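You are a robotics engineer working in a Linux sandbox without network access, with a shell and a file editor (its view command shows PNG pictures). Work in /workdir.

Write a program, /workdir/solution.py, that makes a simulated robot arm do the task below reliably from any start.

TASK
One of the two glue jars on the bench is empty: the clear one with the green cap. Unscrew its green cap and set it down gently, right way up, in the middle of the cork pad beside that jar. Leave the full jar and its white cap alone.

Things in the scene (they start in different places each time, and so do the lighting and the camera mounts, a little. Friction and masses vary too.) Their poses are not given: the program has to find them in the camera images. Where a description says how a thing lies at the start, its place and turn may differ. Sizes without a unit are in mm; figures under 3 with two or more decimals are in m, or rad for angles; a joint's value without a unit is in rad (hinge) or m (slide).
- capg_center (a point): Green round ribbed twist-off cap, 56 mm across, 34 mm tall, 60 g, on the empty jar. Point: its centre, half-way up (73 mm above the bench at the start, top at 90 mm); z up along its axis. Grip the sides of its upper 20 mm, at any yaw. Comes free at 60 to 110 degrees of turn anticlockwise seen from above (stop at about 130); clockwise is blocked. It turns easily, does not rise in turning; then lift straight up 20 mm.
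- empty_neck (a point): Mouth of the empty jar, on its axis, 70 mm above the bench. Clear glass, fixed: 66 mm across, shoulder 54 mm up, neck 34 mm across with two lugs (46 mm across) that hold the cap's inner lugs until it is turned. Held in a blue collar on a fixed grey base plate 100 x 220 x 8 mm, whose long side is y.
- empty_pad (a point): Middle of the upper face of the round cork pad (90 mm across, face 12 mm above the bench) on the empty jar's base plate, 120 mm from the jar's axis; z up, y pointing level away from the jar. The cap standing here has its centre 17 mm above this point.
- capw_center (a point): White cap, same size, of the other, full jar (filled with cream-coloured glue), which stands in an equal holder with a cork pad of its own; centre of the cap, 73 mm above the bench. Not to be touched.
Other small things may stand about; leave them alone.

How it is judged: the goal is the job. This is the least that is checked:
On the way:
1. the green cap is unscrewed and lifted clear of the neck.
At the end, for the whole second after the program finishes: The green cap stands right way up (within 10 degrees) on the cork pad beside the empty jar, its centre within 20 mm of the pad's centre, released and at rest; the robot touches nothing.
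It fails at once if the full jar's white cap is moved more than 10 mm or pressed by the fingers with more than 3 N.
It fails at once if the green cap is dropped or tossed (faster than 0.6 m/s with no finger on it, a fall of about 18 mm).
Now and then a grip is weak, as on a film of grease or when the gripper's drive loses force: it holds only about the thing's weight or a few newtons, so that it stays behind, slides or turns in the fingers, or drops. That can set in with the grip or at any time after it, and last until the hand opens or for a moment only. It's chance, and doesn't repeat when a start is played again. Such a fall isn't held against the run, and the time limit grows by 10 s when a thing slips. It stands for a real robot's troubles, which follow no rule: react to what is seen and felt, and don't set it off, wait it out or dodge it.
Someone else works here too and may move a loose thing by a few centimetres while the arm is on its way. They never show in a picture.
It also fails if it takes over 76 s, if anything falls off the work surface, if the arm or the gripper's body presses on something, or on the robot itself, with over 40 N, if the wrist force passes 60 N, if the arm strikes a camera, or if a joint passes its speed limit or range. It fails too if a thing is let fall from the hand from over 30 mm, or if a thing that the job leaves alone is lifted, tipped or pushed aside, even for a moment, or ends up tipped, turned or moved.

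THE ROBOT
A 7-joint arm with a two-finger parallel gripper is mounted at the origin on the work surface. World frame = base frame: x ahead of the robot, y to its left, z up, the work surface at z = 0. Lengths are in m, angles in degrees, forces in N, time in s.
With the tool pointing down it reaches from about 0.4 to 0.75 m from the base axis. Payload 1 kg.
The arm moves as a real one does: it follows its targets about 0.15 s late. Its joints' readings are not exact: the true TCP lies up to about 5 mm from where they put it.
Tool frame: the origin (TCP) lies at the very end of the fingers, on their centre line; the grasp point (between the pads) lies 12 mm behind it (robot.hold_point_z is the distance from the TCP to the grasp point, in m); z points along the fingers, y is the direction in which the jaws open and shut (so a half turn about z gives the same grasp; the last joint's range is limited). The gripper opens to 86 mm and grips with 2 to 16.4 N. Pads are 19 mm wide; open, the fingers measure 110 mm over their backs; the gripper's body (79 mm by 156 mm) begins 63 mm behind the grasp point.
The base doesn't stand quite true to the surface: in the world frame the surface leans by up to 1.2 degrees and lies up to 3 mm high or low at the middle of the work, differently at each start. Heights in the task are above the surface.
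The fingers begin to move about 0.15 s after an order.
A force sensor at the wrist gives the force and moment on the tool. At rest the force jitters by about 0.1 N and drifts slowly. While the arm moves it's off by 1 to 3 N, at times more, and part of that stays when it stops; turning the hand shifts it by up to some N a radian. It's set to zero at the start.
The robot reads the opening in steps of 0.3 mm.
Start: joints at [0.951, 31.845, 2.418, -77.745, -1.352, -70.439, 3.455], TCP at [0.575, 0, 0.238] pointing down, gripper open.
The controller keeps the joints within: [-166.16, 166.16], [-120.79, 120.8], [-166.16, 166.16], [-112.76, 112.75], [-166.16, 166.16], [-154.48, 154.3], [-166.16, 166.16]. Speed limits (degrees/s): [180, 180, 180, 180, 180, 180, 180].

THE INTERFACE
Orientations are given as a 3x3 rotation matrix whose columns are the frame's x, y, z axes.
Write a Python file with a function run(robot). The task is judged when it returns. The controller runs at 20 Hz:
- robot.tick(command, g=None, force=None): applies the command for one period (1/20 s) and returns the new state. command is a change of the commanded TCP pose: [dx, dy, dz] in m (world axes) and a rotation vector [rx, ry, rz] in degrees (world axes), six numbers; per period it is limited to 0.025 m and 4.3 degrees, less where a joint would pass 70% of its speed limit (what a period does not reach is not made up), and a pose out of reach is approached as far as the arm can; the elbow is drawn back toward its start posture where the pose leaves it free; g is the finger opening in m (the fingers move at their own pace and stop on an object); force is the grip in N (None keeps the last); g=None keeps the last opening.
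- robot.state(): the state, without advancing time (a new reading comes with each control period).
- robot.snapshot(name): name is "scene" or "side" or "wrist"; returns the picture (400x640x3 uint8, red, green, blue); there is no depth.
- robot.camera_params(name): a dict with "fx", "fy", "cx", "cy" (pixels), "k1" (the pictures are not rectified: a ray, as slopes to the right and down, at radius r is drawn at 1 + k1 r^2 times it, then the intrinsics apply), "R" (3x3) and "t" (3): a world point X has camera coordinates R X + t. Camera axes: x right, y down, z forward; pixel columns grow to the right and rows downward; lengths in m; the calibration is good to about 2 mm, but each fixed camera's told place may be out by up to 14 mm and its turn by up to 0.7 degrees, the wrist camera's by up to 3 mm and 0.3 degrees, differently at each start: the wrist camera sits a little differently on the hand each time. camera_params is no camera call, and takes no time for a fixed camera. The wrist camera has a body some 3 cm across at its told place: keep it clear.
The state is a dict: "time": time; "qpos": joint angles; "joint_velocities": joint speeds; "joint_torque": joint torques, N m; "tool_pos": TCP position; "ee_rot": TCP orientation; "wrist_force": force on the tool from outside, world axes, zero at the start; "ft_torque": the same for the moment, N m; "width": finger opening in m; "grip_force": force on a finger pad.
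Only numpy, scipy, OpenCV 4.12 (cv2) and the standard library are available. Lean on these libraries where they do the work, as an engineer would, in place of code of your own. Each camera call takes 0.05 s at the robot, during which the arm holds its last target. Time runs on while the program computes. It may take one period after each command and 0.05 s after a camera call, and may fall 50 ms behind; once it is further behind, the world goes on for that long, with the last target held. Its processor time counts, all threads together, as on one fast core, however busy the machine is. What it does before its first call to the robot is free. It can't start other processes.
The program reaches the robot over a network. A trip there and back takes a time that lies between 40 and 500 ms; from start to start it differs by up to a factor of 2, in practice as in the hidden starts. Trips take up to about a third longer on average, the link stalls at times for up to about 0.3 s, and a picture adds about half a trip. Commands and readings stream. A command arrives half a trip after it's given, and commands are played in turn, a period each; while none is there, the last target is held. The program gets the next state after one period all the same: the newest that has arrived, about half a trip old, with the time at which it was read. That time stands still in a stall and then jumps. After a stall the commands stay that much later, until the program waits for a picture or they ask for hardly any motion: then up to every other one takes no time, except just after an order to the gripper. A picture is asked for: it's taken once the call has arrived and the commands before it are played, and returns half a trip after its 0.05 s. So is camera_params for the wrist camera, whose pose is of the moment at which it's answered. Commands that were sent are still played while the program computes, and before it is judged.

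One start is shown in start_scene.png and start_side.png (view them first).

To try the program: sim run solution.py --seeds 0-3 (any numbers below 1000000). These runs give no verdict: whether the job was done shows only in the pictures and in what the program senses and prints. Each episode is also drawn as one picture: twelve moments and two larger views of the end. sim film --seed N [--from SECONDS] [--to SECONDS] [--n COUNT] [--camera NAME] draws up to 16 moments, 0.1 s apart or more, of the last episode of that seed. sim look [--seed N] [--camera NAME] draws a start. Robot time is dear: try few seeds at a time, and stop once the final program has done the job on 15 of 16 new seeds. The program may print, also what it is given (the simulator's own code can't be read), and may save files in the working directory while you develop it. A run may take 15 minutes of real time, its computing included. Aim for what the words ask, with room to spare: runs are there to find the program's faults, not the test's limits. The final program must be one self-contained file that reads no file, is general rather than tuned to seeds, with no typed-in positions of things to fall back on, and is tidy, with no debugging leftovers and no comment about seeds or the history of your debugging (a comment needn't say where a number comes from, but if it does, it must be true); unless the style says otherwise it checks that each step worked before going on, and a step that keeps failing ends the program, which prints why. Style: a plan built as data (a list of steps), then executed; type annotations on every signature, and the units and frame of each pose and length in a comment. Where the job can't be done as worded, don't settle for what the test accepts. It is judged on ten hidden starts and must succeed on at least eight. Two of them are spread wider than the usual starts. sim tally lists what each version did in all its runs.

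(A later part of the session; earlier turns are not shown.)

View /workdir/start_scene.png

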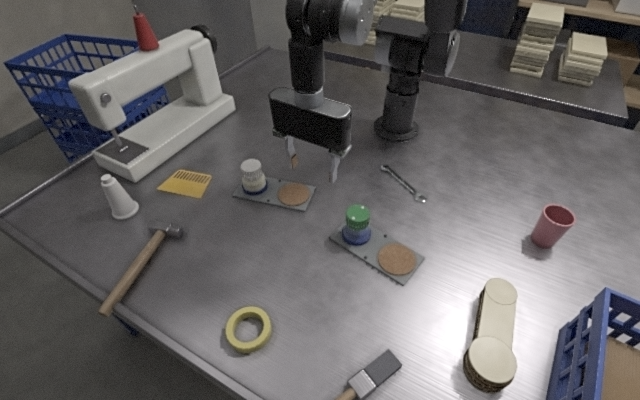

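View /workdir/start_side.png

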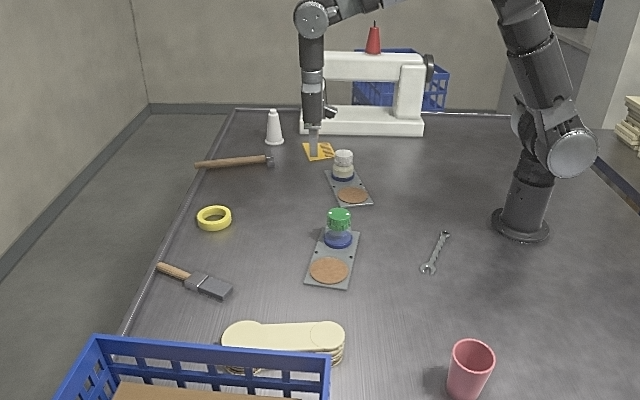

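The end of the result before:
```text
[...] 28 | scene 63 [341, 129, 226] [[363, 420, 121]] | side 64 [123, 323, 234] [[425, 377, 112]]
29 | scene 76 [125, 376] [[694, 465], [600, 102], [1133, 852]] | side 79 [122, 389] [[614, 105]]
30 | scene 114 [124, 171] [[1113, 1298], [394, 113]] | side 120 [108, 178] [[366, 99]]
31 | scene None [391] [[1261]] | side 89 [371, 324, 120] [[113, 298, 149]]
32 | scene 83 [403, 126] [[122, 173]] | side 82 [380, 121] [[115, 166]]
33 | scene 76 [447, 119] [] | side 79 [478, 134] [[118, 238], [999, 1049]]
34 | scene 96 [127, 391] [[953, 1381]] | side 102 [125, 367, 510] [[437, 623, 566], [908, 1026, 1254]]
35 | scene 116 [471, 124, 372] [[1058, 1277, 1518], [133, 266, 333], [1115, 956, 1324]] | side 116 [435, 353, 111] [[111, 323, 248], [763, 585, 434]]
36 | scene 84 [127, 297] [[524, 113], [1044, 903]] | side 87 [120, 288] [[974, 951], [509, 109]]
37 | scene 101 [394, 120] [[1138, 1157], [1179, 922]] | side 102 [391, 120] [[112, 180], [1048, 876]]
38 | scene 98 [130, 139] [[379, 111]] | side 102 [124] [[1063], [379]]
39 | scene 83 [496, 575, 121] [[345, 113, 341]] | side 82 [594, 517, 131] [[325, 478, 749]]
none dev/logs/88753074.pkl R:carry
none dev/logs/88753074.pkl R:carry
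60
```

```bash
cd /workdir; cat solution.py dev/tail.py > dev/logged.py; for s in 34 16 38; do sim run dev/logged.py --seeds $s; done
python3 - <<'E'
import pickle,glob,os,numpy as np
np.set_printoptions(precision=0,suppress=True)
for f in sorted(glob.glob('/workdir/dev/logs/*'),key=os.path.getmtime):
    L,V=pickle.load(open(f,'rb'));q=np.array([s['qpos'] for s in L]);print(f[-12:],abs(q).max(0),[ (round(np.hypot(*s['tool_pos'][:2]),2).item(),round(s['qpos'][3])) for t,v,s in V[:4]])
E
```

```text
seed 34: ran (56.6 s)
  peaks (forces smoothed over 0.04 s; joint_speed as a share of its limit): {'wrist_N': 21.25, 'joint_speed': 0.43}
  printed:
      view survey plate t=5.2 [382.3 220.4  92.5] -166.7 tool [ 46.1  52.7 118.2] F [ 0.4 -0.2  0.8]
      view find axis    t=8.0 [381.1 217.2  90.5] -166.9 tool [-2.4  0.3 23.6] F [0.4 0.  0.9]
      view find axis    t=11.2 [381.3 218.6  91.5] 13.3 tool [-0.6 -0.6 21.4] F [0.5 0.  1.1]
      view unscrew      t=17.1 [384.6 217.6  90.9] 100.4 tool [ -0.6   0.7 -16.3] F [-1.  -0.3 19. ]
      view lift         t=19.4 [382.5 217.6 111. ] 100.2 tool [ -0.2   0.8 -16.8] F [ 0.4 -0.1  0.2]
    'lift' failed at 24.6 s: the lugs still hold the cap
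      view R:lift       t=27.2 [384.7 217.7  91.1] 100.5 tool [ 0.   0.9 47.4] F [ 0.6 -0.2  0.6]
      view unscrew      t=33.0 [384.5 218.5  91.1] 116.1 tool [  0.5   0.7 -16.6] F [-1.  -0.9 18. ]
      view lift         t=34.9 [382.5 218.5 105.8] 116.3 tool [  0.6   0.7 -16.5] F [ 0.5 -0.4  0.1]
    'lift' failed at 43.5 s: the lugs still hold the cap
      view R:lift       t=46.1 [384.8 218.6  91.3] 116.0 tool [ 0.8  1.1 47.2] F [ 0.4 -0.2  0.8]
      view unscrew      t=51.6 [384.5 218.8  91.2] 131.0 tool [  1.3   0.7 -16.6] F [-1.6 -1.3 20.9]
      view lift         t=53.6 [382.7 219.2 107.3] 131.4 tool [  1.3   0.7 -16.5] F [ 0.6 -0.3  0.2]
    'lift' failed at 54.9 s: the lugs still hold the cap
    Stopped: 'lift' keeps failing: the lugs still hold the cap
    /workdir/dev/logs/15662897.pkl jar [381.8 218.1  91.5] pad [362.6 336.6  13.5]
seed 34 drawn, picture: /workdir/pics/film_10_34.png
1 run
seed 16: ran (30.7 s)
  peaks (forces smoothed over 0.04 s; joint_speed as a share of its limit): {'wrist_N': 7.73, 'joint_speed': 0.36}
  printed:
      view survey plate t=3.4 [ 672.3 -210.7   99. ] -7.8 tool [ 39.5  79.3 111.6] F [ 0.1 -0.1  1.1]
      view find axis    t=5.7 [ 672.3 -210.8   98.5] -7.7 tool [ 0.2  0.5 22.6] F [0.8 0.  1.1]
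      view find axis    t=9.0 [ 670.8 -210.    99.2] -7.6 tool [-1.3  0.4 21.3] F [-0.8  0.5  1.1]
      view unscrew      t=14.8 [ 673.1 -209.   102.3] 79.4 tool [  0.9  -0.3 -19.4] F [ 0.2 -0.7  0.6]
      view lift         t=17.3 [ 673.6 -208.8  128.6] 79.5 tool [  0.8  -0.4 -19.4] F [ 0.6 -0.1  0.7]
      view carry        t=20.7 [690.9 -90.8  76.7] 79.5 tool [  0.7  -0.4 -19.3] F [ 0.8 -0.3  0.5]
      view inspect      t=29.2 [692.4 -90.4  53.9] 79.2 tool [ 1.6  0.1 91.6] F [0.8 0.1 1.3]
    the cap stands 1.4 mm from the middle of the pad
    /workdir/dev/logs/15683501.pkl jar [ 672.1 -209.4   98.9] pad [691.1 -90.9  20.9]
seed 16 drawn, picture: /workdir/pics/film_11_16.png
1 run
seed 38: ran (30.46 s)
  peaks (forces smoothed over 0.04 s; joint_speed as a share of its limit): {'wrist_N': 7.5, 'joint_speed': 0.34}
  printed:
      view survey plate t=2.6 [608.3   4.6  95.3] -168.0 tool [ 61.3  45.  115.6] F [ 0.4 -0.1  0.8]
      view find axis    t=4.8 [609.2   4.2  93.9] 11.9 tool [-0.1  0.6 23.6] F [0.3 0.1 1. ]
      view find axis    t=8.0 [606.8   4.5  94.9] -167.6 tool [-2.   1.1 21. ] F [0.1 0.1 1. ]
      view unscrew      t=14.1 [608.9   6.1  97.1] -81.1 tool [  0.6   0.2 -18.9] F [ 0.6 -0.7  0.4]
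      view lift         t=16.7 [609.4   6.5 123.5] -81.1 tool [  0.6   0.2 -18.9] F [0.9 0.  0.4]
      view carry        t=20.2 [591.9 124.9  71.8] -80.7 tool [  0.4   0.1 -18.4] F [ 0.6 -0.   0.6]
      view inspect      t=28.9 [593.2 126.7  49.2] 98.7 tool [ 1.9 -0.3 92.1] F [ 0.6 -0.1  1. ]
    the cap stands 1.9 mm from the middle of the pad
    /workdir/dev/logs/15701895.pkl jar [608.2   5.9  94.7] pad [592.7 124.9  16.7]
seed 38 drawn, picture: /workdir/pics/film_12_38.png
1 run
88200313.pkl [ 34.  46.  14. 107.  11.  70.  58.] [(0.49, -96), (0.49, -105), (0.5, -97), (0.49, -106)]
88200409.pkl [35. 55. 19. 85. 17. 70. 48.] [(0.62, -72), (0.69, -60), (0.69, -57), (0.69, -65)]
88203307.pkl [ 48.  44.  16. 106.  14.  70.  42.] [(0.47, -98), (0.56, -89), (0.56, -85), (0.56, -95)]
88613725.pkl [38. 54. 19. 81. 17. 70. 47.] [(0.61, -74), (0.68, -63), (0.68, -60), (0.68, -69)]
88650451.pkl [31. 61. 18. 82. 15. 76. 59.] [(0.63, -68), (0.63, -79), (0.63, -72), (0.63, -81)]
88728503.pkl [40. 45. 14. 95. 13. 70. 45.] [(0.51, -92), (0.58, -87), (0.58, -83), (0.57, -93)]
88753074.pkl [ 41.  46.  14. 103.  10.  75.  42.] [(0.51, -94), (0.52, -100), (0.52, -93), (0.52, -102)]
15662897.pkl [ 49.  38.  23. 112.  20.  70.  48.] [(0.42, -108), (0.44, -111), (0.44, -105), (0.44, -111)]
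15683501.pkl [25. 58. 20. 78. 17. 73. 48.] [(0.66, -64), (0.7, -58), (0.7, -54), (0.7, -62)]
15701895.pkl [13. 49. 16. 88. 14. 70. 45.] [(0.54, -88), (0.61, -82), (0.61, -77), (0.61, -85)]
```

```bash
cd /workdir; python3 - <<'E'
import pickle,numpy as np
np.set_printoptions(precision=1,suppress=True,linewidth=200)
L,V=pickle.load(open('dev/logs/15662897.pkl','rb'))
for s in L[::5]:
    if s['time']<20.5:
        R=s['ee_rot'];print('%.2f'%s['time'],s['tag'],s['cp']*1000,(s['tool_pos']-s['cp'])*1000,'%.0f %.0f'%(s['cy'],np.degrees(np.arctan2(R[1,0],R[0,0]))),R[:2,2]*57.3,s['wrist_force'],s['qpos'])
E
```

```text
0.47 survey plate [570.5   1.5 228.8] [ 0.7 -0.3  1.3] 0 0 [-1.   0.1] [ 0.5 -0.   1.1] [  1.   32.4   2.5 -78.2  -1.2 -70.4   3.5]
0.72 survey plate [566.4   5.9 228.4] [ 4.4 -4.6  1.1] 0 0 [-1.1  0.1] [0.3 0.1 0.7] [  1.   32.4   2.5 -78.2  -1.2 -70.4   3.5]
0.98 survey plate [554.4  18.8 227. ] [ 16.6 -17.6   2.9] 1 0 [-1.   0.1] [ 0.4 -0.2  0.8] [  1.   32.4   2.5 -78.2  -1.2 -70.4   3.5]
1.13 survey plate [535.4  39.4 224.7] [ 36.  -37.7   6.4] 1 0 [-0.8  0.1] [ 0.3 -0.4  0.7] [  1.   32.3   2.5 -78.3  -1.2 -70.3   3.5]
1.48 survey plate [510.4  66.3 221.8] [ 49.3 -50.2  14.4] 2 0 [ 0.  -0.1] [ 0.3 -0.4  1.4] [  2.9  30.2   2.  -81.   -1.1 -68.8   4.6]
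1.73 survey plate [481.3  97.7 218.4] [ 59.3 -60.4  16.2] 3 1 [ 0.2 -0. ] [ 0.4 -0.1  0.4] [  5.6  28.2   1.4 -84.7  -0.8 -66.9   6.1]
1.95 survey plate [449.9 131.6 214.8] [ 69.7 -71.5  17.7] 3 2 [ 0.3 -0. ] [ 0.6 -0.2  0.9] [  8.7  26.1   0.9 -88.5  -0.5 -65.    8.1]
2.23 survey plate [418.3 165.7 211.1] [ 70.  -71.6  18.1] 4 2 [ 0.5 -0. ] [1.1 0.1 0.8] [ 13.5  23.4   0.4 -93.6  -0.3 -62.5  11.5]
2.47 survey plate [388.6 197.7 207.6] [ 69.7 -71.2  18.4] 5 3 [0.7 0. ] [ 1.  -0.3  1.6] [ 18.4  21.1   0.1 -97.8  -0.3 -60.5  15.3]
2.68 survey plate [362.7 225.7 204.6] [ 68.  -69.2  18.3] 6 4 [0.8 0.1] [0.3 0.5 1. ] [  23.1   19.3    0.  -101.1   -0.3  -58.8   19.2]
2.96 survey plate [342.3 247.6 202.3] [ 54.8 -55.6  17. ] 7 5 [0.9 0.3] [0.2 0.1 0.7] [  29.1   17.5    0.  -104.4   -0.3  -57.2   24.5]
3.22 survey plate [328.8 262.2 200.7] [ 41.2 -41.6  15.5] 7 5 [1.1 0.2] [ 0.   0.6 -0. ] [  34.3   16.6    0.  -106.4   -0.5  -56.    29.1]
3.40 survey plate [323.2 268.3 200. ] [ 30.9 -30.4  14.3] 7 6 [1.1 0.2] [ 0.7 -0.2  0.7] [  37.5   16.2    0.  -107.3   -0.6  -55.4   31.9]
3.72 survey plate [323.  268.5 200. ] [11.5 -8.7 11. ] 7 7 [1.2 0.1] [ 0.2 -0.5  1. ] [  41.6   16.2    0.  -108.    -0.9  -54.9   35.2]
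3.98 survey plate [323.  268.5 200. ] [ 5.3 -1.9 10.8] 7 7 [1.3 0.1] [0.4 0.1 0.6] [  43.3   16.2   -0.4 -108.1   -0.9  -54.7   36.3]
5.28 find axis [328.2 266.5 208.6] [-0.6  0.5  1.1] 8 7 [1.2 0. ] [ 0.5 -0.1  0.8] [  44.7   16.7   -2.  -107.8   -0.3  -54.7   35.9]
5.61 find axis [334.6 261.  197.4] [-7.   6.  12.2] 16 7 [1.2 0. ] [ 0.5 -0.2  0.7] [  44.7   16.7   -2.  -107.8   -0.3  -54.7   35.9]
5.77 find axis [346.5 250.9 176.8] [-18.9  16.2  32.9] 30 7 [1.2 0. ] [ 0.4 -0.2  0.9] [  44.7   16.7   -2.  -107.8   -0.3  -54.7   35.8]
6.12 find axis [360.6 238.9 152.2] [-24.1  24.3  48.9] 47 15 [1.4 0.2] [0.9 0.7 0.7] [  43.4   17.6   -2.  -108.1   -0.2  -53.1   26.6]
6.33 find axis [373.2 228.1 130.2] [-27.1  26.9  53.9] 62 27 [1.2 0.3] [ 0.3 -1.3  1.2] [  40.8   19.1   -1.1 -109.1   -0.2  -50.6   13.3]
6.59 find axis [380.9 221.5 116.8] [-20.8  21.7  42.1] 72 44 [0.8 0.4] [1.1 0.3 0.1] [  37.3   21.7    0.1 -110.3   -0.3  -47.2   -6.2]
6.85 find axis [382.3 220.4 114.5] [-8.4 11.1 20.8] 73 60 [0.5 0.3] [ 0.4 -0.5  1.2] [  34.4   24.4    0.7 -110.9   -0.5  -44.2  -24.4]
7.05 find axis [382.3 220.4 114.5] [-1.2  4.9  8.2] 73 68 [0.3 0.2] [ 0.6 -0.   0.8] [  33.    26.     0.9 -111.    -0.6  -42.7  -34.1]
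8.02 find axis [381.5 219.7 114.1] [-0.1  0.  -0. ] 73 73 [-0.1 -0.1] [ 0.5 -0.1  0.9] [  33.3   27.1   -0.3 -111.2    0.2  -41.8  -40.5]
8.24 find axis [381.5 219.6 114. ] [-0.1  0.2  0.1] 70 73 [-0.1 -0.1] [ 0.3 -0.1  1. ] [  33.3   27.1   -0.3 -111.2    0.2  -41.8  -40.5]
8.55 find axis [381.5 219.3 113.8] [-0.1  0.5  0.3] 60 73 [-0.1 -0.1] [ 0.4 -0.3  0.8] [  33.4   27.1   -0.4 -111.1    0.2  -41.8  -40.5]
8.82 find axis [381.4 218.9 113.6] [1.  1.4 0.8] 45 69 [0.1 0. ] [0.6 0.2 1.2] [  34.5   27.5   -1.9 -110.6    1.3  -41.9  -37.4]
9.06 find axis [381.3 218.4 113.2] [0.9 1.8 0.9] 28 60 [0.1 0. ] [ 0.2 -0.3  0.9] [  36.4   28.1   -4.5 -109.9    3.1  -42.   -29.9]
9.28 find axis [381.2 217.9 112.9] [0.9 2.  0.9] 11 47 [0.1 0. ] [0.3 0.2 1.5] [  38.8   29.    -7.8 -109.     5.6  -42.3  -19.4]
9.53 find axis [381.1 217.5 112.7] [0.8 2.1 0.7] -3 30 [ 0. -0.] [ 0.7 -0.1  1.6] [  41.8   30.3  -12.  -107.8    8.9  -42.7   -5.6]
9.82 find axis [381.1 217.3 112.5] [0.6 2.  0.4] -11 11 [ 0. -0.] [1.4 0.1 0.8] [  45.    32.   -16.8 -106.5   12.8  -43.4    9.8]
10.03 find axis [381.1 217.2 112.5] [0.5 1.8 0.2] -14 0 [ 0. -0.] [0.3 0.2 1.1] [  46.9   33.   -19.7 -105.7   15.3  -43.9   18.9]
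10.30 find axis [381.1 217.2 112.5] [ 0.5  1.6 -0.1] -14 -10 [ 0. -0.] [0.1 0.2 1.3] [  48.5   34.   -22.2 -105.    17.6  -44.3   27.1]
10.48 find axis [381.1 217.2 112.5] [ 0.5  1.3 -0. ] -14 -13 [ 0.  -0.1] [ 0.3 -0.   0.7] [  49.    34.3  -23.  -104.8   18.2  -44.5   29.4]
11.38 grip [381.8 218.1 113.3] [-0.  -0.2 -0.5] -14 -14 [ 0.  -0.1] [0.3 0.  1. ] [  49.    34.3  -23.2 -104.8   18.3  -44.6   29.8]
11.67 grip [381.8 218.1 111.4] [-0.1 -0.3  1.5] -14 -14 [ 0.  -0.1] [0.3 0.1 0.9] [  49.    34.3  -23.2 -104.8   18.3  -44.6   29.8]
11.90 grip [381.8 218.1 100. ] [-0.3 -0.2 13. ] -14 -14 [-0.  -0.1] [ 0.5 -0.   0.7] [  49.    34.3  -23.2 -104.7   18.3  -44.7   29.8]
12.16 grip [381.8 218.1  85.1] [ 0.1  0.5 27.8] -14 -14 [0. 0.] [0.1 0.1 1.2] [  49.    34.4  -23.2 -104.7   18.4  -44.6   29.8]
12.42 grip [381.8 218.1  75.4] [ 1.7  0.8 26.9] -14 -14 [0.2 0. ] [ 0.5 -0.1  1.2] [  48.6   35.4  -22.7 -105.1   19.   -43.    29.2]
12.61 grip [381.8 218.1  74.5] [ 0.6  0.2 15.5] -14 -14 [ 0.1 -0. ] [ 0.  -0.2  1.1] [  48.1   36.4  -22.  -105.8   19.6  -41.4   28.6]
12.88 grip [381.8 218.1  74.5] [ 0.1 -0.1  2.9] -14 -14 [-0. -0.] [ 0.4 -0.1  0.9] [  47.5   37.6  -21.3 -106.5   20.3  -39.7   28. ]
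13.14 grip [381.8 218.1  74.5] [0.2 0.1 0.3] -14 -14 [0. 0.] [ 0.4 -0.1  0.8] [  47.4   37.8  -21.2 -106.6   20.5  -39.3   27.8]
13.42 grip [381.8 218.1  74.5] [0.1 0.1 0.2] -14 -14 [0. 0.] [ 0.3 -0.   0.8] [  47.4   37.8  -21.2 -106.6   20.5  -39.3   27.8]
13.66 grip [381.8 218.1  74.5] [0.  0.1 0.2] -14 -14 [0. 0.] [ 0.4 -0.2  0.9] [  47.4   37.8  -21.1 -106.6   20.5  -39.3   27.8]
13.93 unscrew [381.8 218.1  74.5] [0.  0.1 0.2] -13 -14 [0. 0.] [0.5 0.  0.7] [  47.4   37.8  -21.1 -106.6   20.5  -39.3   27.8]
14.09 unscrew [381.8 218.1  74.5] [0.  0.1 0.2] -9 -14 [0. 0.] [0.4 0.  0.8] [  47.4   37.8  -21.1 -106.6   20.5  -39.3   27.8]
14.43 unscrew [381.8 218.1  74.5] [0.1 0.1 0.1] 2 -13 [-0.  0.] [-0.2 -0.4  4.9] [  47.4   37.8  -21.1 -106.6   20.4  -39.3   27.5]
14.62 unscrew [381.8 218.1  74.5] [1.1 0.2 0. ] 18 -10 [-0. -0.] [-1.5 -0.3 19.8] [  46.9   37.7  -20.5 -106.6   19.8  -39.3   25.3]
14.87 unscrew [381.8 218.1  74.5] [2.2 0.5 0.1] 35 -1 [0.1 0. ] [-1.1  0.5 20. ] [  45.5   36.9  -18.3 -107.2   17.5  -38.6   18. ]
15.16 unscrew [381.8 218.1  74.5] [2.2 0.5 0.1] 52 16 [0.1 0. ] [-1.3  0.4 19.7] [  42.8   35.4  -14.3 -108.4   13.5  -37.7    4.7]
15.21 unscrew [381.8 218.1  74.5] [2.2 0.5 0.1] 65 19 [0.1 0. ] [-1.4  0.3 19. ] [  42.3   35.1  -13.5 -108.7   12.7  -37.6    2.1]
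15.66 unscrew [381.8 218.1  74.5] [2.3 0.4 0.2] 72 47 [0.1 0.1] [-1.   0.  18.8] [  38.4   33.3   -7.8 -110.5    7.2  -36.6  -20.5]
15.92 unscrew [381.8 218.1  74.5] [2.3 0.2 0.2] 73 57 [0.1 0. ] [-1.7 -0.2 19.8] [  37.3   32.9   -6.3 -111.     5.8  -36.4  -29.1]
16.16 unscrew [381.8 218.1  74.5] [2.3 0.2 0.2] 73 67 [0.1 0. ] [-1.3 -0.4 19.6] [  36.5   32.6   -5.2 -111.3    4.7  -36.2  -38.7]
17.19 lift [381.8 218.1  74.5] [2.3 0.2 0.1] 73 73 [0.1 0. ] [-0.9 -0.3 18.9] [  36.3   32.5   -4.8 -111.4    4.4  -36.1  -44.7]
17.40 lift [381.8 218.1  76.7] [ 2.3  0.2 -2.1] 73 73 [0.1 0. ] [-1.  -0.4 19. ] [  36.3   32.5   -4.8 -111.4    4.4  -36.1  -44.7]
17.68 lift [381.8 218.1  82.6] [ 2.3  0.2 -7.9] 73 73 [0.1 0. ] [-1.  -0.4 19.1] [  36.3   32.5   -4.8 -111.4    4.4  -36.1  -44.7]
17.95 lift [381.8 218.1  90. ] [  2.3   0.2 -15.3] 73 73 [0.1 0. ] [-0.4 -0.3 16.6] [  36.3   32.5   -4.8 -111.5    4.4  -36.1  -44.8]
18.21 lift [381.8 218.1  94.1] [ -1.2  -0.6 -18.5] 73 73 [-0.4 -0.1] [ 1.8  0.3 -0. ] [  36.3   32.3   -4.8 -111.6    4.5  -36.7  -44.8]
18.42 lift [381.8 218.1  94.1] [-1.2 -0.9 -9.8] 73 73 [-0.2 -0.1] [ 2.1  0.8 -0.1] [  36.6   31.4   -5.2 -111.3    4.5  -37.8  -44.8]
19.43 lift [381.8 218.1  94.1] [ 0.  -0.1  0.1] 73 73 [ 0. -0.] [0.4 0.  0.2] [  37.    30.4   -5.7 -110.7    4.5  -39.1  -44.8]
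19.62 lift [383.7 218.   93.9] [-1.9  0.1  0.3] 73 73 [ 0. -0.] [ 0.4 -0.1  0.1] [  37.    30.4   -5.7 -110.7    4.5  -39.1  -44.8]
19.93 lift [383.9 218.   93.2] [-2.1  0.2  1. ] 73 73 [-0.  0.] [ 0.3 -0.3 -0.2] [  37.    30.4   -5.7 -110.7    4.6  -39.1  -44.8]
20.18 lift [383.9 218.   91.9] [-0.4  1.3  3.2] 73 74 [0.1 0.1] [ 0.4 -0.4  0.1] [  37.    30.4   -5.7 -110.4    4.6  -39.2  -45. ]
20.42 lift [383.9 218.   90.7] [-0.2  1.3  4.6] 73 74 [0.1 0.1] [ 0.3 -0.   0.3] [  37.    30.4   -5.7 -110.4    4.6  -39.2  -45.1]
```

```bash
cd /workdir; cat > dev/kin.py <<'E'
import pickle,glob,numpy as np,itertools
from scipy.spatial.transform import Rotation as Ro
from scipy.optimize import least_squares
np.set_printoptions(precision=4,suppress=True,linewidth=200)
S=[s for f in glob.glob('dev/logs/*') for s in pickle.load(open(f,'rb'))[0][::10]]
Q=np.radians([s['qpos'] for s in S]);P=np.array([s['tool_pos'] for s in S]);R=np.array([s['ee_rot'] for s in S])
def rots(Q,sg):
    M=np.tile(np.eye(3),(len(Q),1,1));o=[]
    for i,a in enumerate('zyzyzyz'):
        M=M@Ro.from_euler(a,sg[i]*Q[:,i:i+1]).as_matrix();o.append(M)
    return o
sg=min(itertools.product((1,-1),repeat=7),key=lambda g:(rots(Q,g)[-1].transpose(0,2,1)@R).std(0).sum())
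o=rots(Q,sg);T=(o[-1].transpose(0,2,1)@R);print(sg,T.std(0).max());T=T.mean(0)
A=np.concatenate(o,2).reshape(-1,21);d=np.linalg.lstsq(A,P.ravel(),rcond=1e-7)[0];print(d.reshape(7,3),abs(A@d-P.ravel()).max())
def ik(r,z,y):
    G=Ro.from_euler('xz',[180,y],degrees=True).as_matrix()
    def f(q):
        o=rots(q[None],sg);return np.r_[np.concatenate(o,2)[0]@d-[r,0,z],Ro.from_matrix(o[-1][0]@T@G.T).as_rotvec(),q[2]*.01]
    s=least_squares(f,Q[0]);return np.degrees(s.x[3]) if s.cost<1e-8 else np.nan
Y=(-130,-110,-87,-65,-43,-20,0,43,73);print(Y)
for r in (.37,.39,.41,.44,.47,.72,.76):
    for z in (.028,.073,.2): print(r,z,np.round([ik(r,z,y) for y in Y],1))
E
python3 dev/kin.py
```

```text
(1, 1, 1, -1, 1, -1, 1) 2.5509681385196395e-16
[[-0.      0.0471  0.2822]
 [-0.      0.0471  0.2266]
 [ 0.     -0.0363  0.2266]
 [-0.     -0.0363  0.1759]
 [ 0.     -0.023   0.1759]
 [-0.     -0.0229  0.1546]
 [ 0.     -0.      0.1546]] 1.1102230246251565e-15
(-130, -110, -87, -65, -43, -20, 0, 43, 73)
0.37 0.028 [-126.5 -126.5 -126.5 -126.5 -126.5 -126.5 -126.5 -126.5 -126.5]
0.37 0.073 [-125. -125. -125. -125. -125. -125. -125. -125. -125.]
0.37 0.2 [-116.3 -116.3 -116.3 -116.3 -116.3 -116.3 -116.3 -116.3 -116.3]
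0.39 0.028 [-123.2 -123.2 -123.2 -123.2 -123.2 -123.2 -123.2 -123.2 -123.2]
0.39 0.073 [-121.7 -121.7 -121.7 -121.7 -121.7 -121.7 -121.7 -121.7 -121.7]
0.39 0.2 [-113.3 -113.3 -113.3 -113.3 -113.3 -113.3 -113.3 -113.3 -113.3]
0.41 0.028 [-119.8 -119.8 -119.8 -119.8 -119.8 -119.8 -119.8 -119.8 -119.8]
0.41 0.073 [-118.4 -118.4 -118.4 -118.4 -118.4 -118.4 -118.4 -118.4 -118.4]
0.41 0.2 [-110.2 -110.2 -110.2 -110.2 -110.2 -110.2 -110.2 -110.2 -110.2]
0.44 0.028 [-114.7 -114.7 -114.7 -114.7 -114.7 -114.7 -114.7 -114.7 -114.7]
0.44 0.073 [-113.3 -113.3 -113.3 -113.3 -113.3 -113.3 -113.3 -113.3 -113.3]
0.44 0.2 [-105.4 -105.4 -105.4 -105.4 -105.4 -105.4 -105.4 -105.4 -105.4]
0.47 0.028 [-109.4 -109.4 -109.4 -109.4 -109.4 -109.4 -109.4 -109.4 -109.4]
0.47 0.073 [-108.1 -108.1 -108.1 -108.1 -108.1 -108.1 -108.1 -108.1 -108.1]
0.47 0.2 [-100.3 -100.3 -100.3 -100.3 -100.3 -100.3 -100.3 -100.3 -100.3]
0.72 0.028 [-53. -53. -53. -53. -53. -53. -53. -53. -53.]
0.72 0.073 [-51.5 -51.5 -51.5 -51.5 -51.5 -51.5 -51.5 -51.5 -51.5]
0.72 0.2 [-41.1 -41.1 -41.1 -41.1 -41.1 -41.1 -41.1 -41.1 -41.1]
0.76 0.028 [-38.1 -38.1 -38.1 -38.1 -38.1 -38.1 -38.1 -38.1 -38.1]
0.76 0.073 [-36. -36. -36. -36. -36. -36. -36. -36. -36.]
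0.76 0.2 [-20.1 -20.1 -20.1 -20.1 -20.1 -20.1 -20.1 -20.1 -20.1]
```

```bash
cd /workdir; (cat solution.py; cat <<'E'
def run(robot):
    np.set_printoptions(precision=1,suppress=True,linewidth=200)
    a=Arm(robot); a.move(np.array([.45,.1,.2]),0); a.hold(1.5); a.adopt_readings()
    n=[0]
    def show(s):
        n[0]+=1
        if n[0]%8==0: print('%.1f'%s['time'],a.position*1000,(s['tool_pos']-a.position)*1000,'%.0f %.0f'%(a.yaw,bearing(s['ee_rot'][:,0])),s['ee_rot'][:2,2]*57.3,s['qpos'])
    for p,y in (([.38,.1,.125],58),([.38,.1,.125],-29),([.38,.1,.125],58),([.37,.1,.125],58)):
        a.move(np.array(p),y,stop=show); a.hold(1.3,show); print()
E
) > dev/t3.py; sim run dev/t3.py --seeds 16
```

```text
seed 16: ran (15.06 s)
  peaks (forces smoothed over 0.04 s; joint_speed as a share of its limit): {'wrist_N': 1.75, 'joint_speed': 0.47}
  printed:
    3.0 [437.6  98.8 191.9] [16.8 -0.1 17.7] 12 -0 [ 1.2 -0.1] [  17.8   21.4   -3.1 -100.7    0.8  -56.8   14.6]
    3.5 [403.7  99.5 152.5] [46.5 -0.9 49.9] 39 5 [ 1.2 -0.1] [  17.8   21.5   -3.  -102.     0.9  -55.4    9.7]
    3.9 [381.1 100.  126.2] [40.7 -0.6 41.8] 57 27 [0.5 0. ] [  17.2   21.1   -0.9 -109.3    0.2  -49.1  -11.1]
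    4.3 [380. 100. 125.] [13.7  2.2 11.9] 58 51 [0.4 0.2] [  28.4   25.1  -13.9 -112.     8.7  -43.5  -41. ]
    4.7 [380. 100. 125.] [3.3 1.5 0.4] 58 58 [0.2 0. ] [  33.7   27.8  -20.5 -112.3   14.1  -42.1  -53.1]
    5.1 [380. 100. 125.] [ 2.4  0.7 -0.1] 58 58 [ 0.1 -0. ] [  33.8   27.8  -20.7 -112.4   14.2  -42.1  -53.3]
    
    5.5 [380. 100. 125.] [ 2.4  0.8 -0.1] 56 58 [ 0.1 -0. ] [  33.8   27.9  -20.7 -112.4   14.2  -42.1  -53.3]
    5.9 [380. 100. 125.] [ 2.1  0.6 -0.3] 39 57 [ 0.1 -0. ] [  33.9   27.9  -20.9 -112.4   14.3  -42.1  -52.8]
    6.3 [380. 100. 125.] [-5.3 -2.1 -3.5] 13 45 [-0.6 -0.2] [  36.    29.1  -23.9 -112.4   16.9  -42.5  -43. ]
    6.7 [380. 100. 125.] [-7.1 -2.6 -4.3] -13 22 [-0.8 -0.2] [  39.8   31.7  -29.8 -111.    22.   -43.8  -24.4]
    7.1 [380. 100. 125.] [-7.1 -2.5 -4.4] -28 -2 [-0.8 -0.2] [  43.4   34.7  -35.7 -109.4   27.6  -45.6   -5.4]
    7.5 [380. 100. 125.] [-7.  -2.3 -4.5] -29 -22 [-0.8 -0.2] [  46.    37.4  -40.7 -108.3   32.5  -47.4   10.2]
    7.8 [380. 100. 125.] [-2.4 -0.8 -2.4] -29 -29 [-0.4 -0.1] [  46.8   38.3  -42.4 -107.4   34.1  -48.2   15.6]
    8.3 [380. 100. 125.] [ 0.7  0.1 -0.9] -29 -29 [-0.1 -0. ] [  46.8   38.3  -42.5 -107.    34.2  -48.3   15.8]
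    
    8.7 [380. 100. 125.] [ 1.   0.2 -0.7] -28 -29 [-0.1  0. ] [  46.8   38.3  -42.5 -107.    34.2  -48.3   15.8]
    9.1 [380. 100. 125.] [ 1.   0.2 -0.7] -13 -29 [-0.1  0. ] [  46.8   38.3  -42.5 -106.9   34.2  -48.3   15.8]
    9.4 [380. 100. 125.] [ 2.3  1.3 -1.1] 13 -24 [-0.  -0.2] [  46.5   37.9  -41.5 -107.    33.1  -47.9   11.9]
    9.9 [380. 100. 125.] [ 3.2  1.1 -0.6] 39 -4 [ 0.1 -0.2] [  43.9   35.2  -36.6 -108.    28.3  -46.1   -4.2]
    10.3 [380. 100. 125.] [ 3.1  0.8 -0.4] 56 24 [ 0.1 -0.2] [  40.2   32.   -30.3 -109.6   22.4  -44.2  -26.5]
    10.7 [380. 100. 125.] [ 3.2  0.6 -0.3] 58 46 [ 0.1 -0.1] [  37.5   30.1  -26.1 -110.8   18.6  -43.1  -45.3]
    11.1 [380. 100. 125.] [ 2.5  0.6 -0.5] 58 57 [ 0.1 -0.1] [  36.4   29.4  -24.4 -111.3   17.2  -42.8  -55.4]
    11.5 [380. 100. 125.] [ 1.2  0.2 -0.6] 58 58 [ 0.  -0.1] [  36.2   29.2  -24.2 -111.5   17.1  -42.7  -55.9]
    
    11.9 [377.5 100.  125. ] [ 3.6  0.2 -0.7] 58 58 [-0.  -0.1] [  36.2   29.2  -24.2 -111.6   17.1  -42.7  -55.9]
    12.3 [370. 100. 125.] [11.   0.2 -0.7] 58 58 [-0.  -0.1] [  36.2   29.2  -24.2 -111.6   17.1  -42.7  -56. ]
    12.6 [370. 100. 125.] [2.9 0.7 0.9] 58 58 [0.2 0.1] [  39.    29.6  -27.5 -112.1   19.8  -42.7  -58.2]
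    13.0 [370. 100. 125.] [ 1.3  0.4 -0.5] 58 58 [ 0. -0.] [  39.5   30.   -28.1 -112.1   20.2  -42.7  -58.5]
seed 16 drawn, picture: /workdir/pics/film_13_16.png
1 run
```

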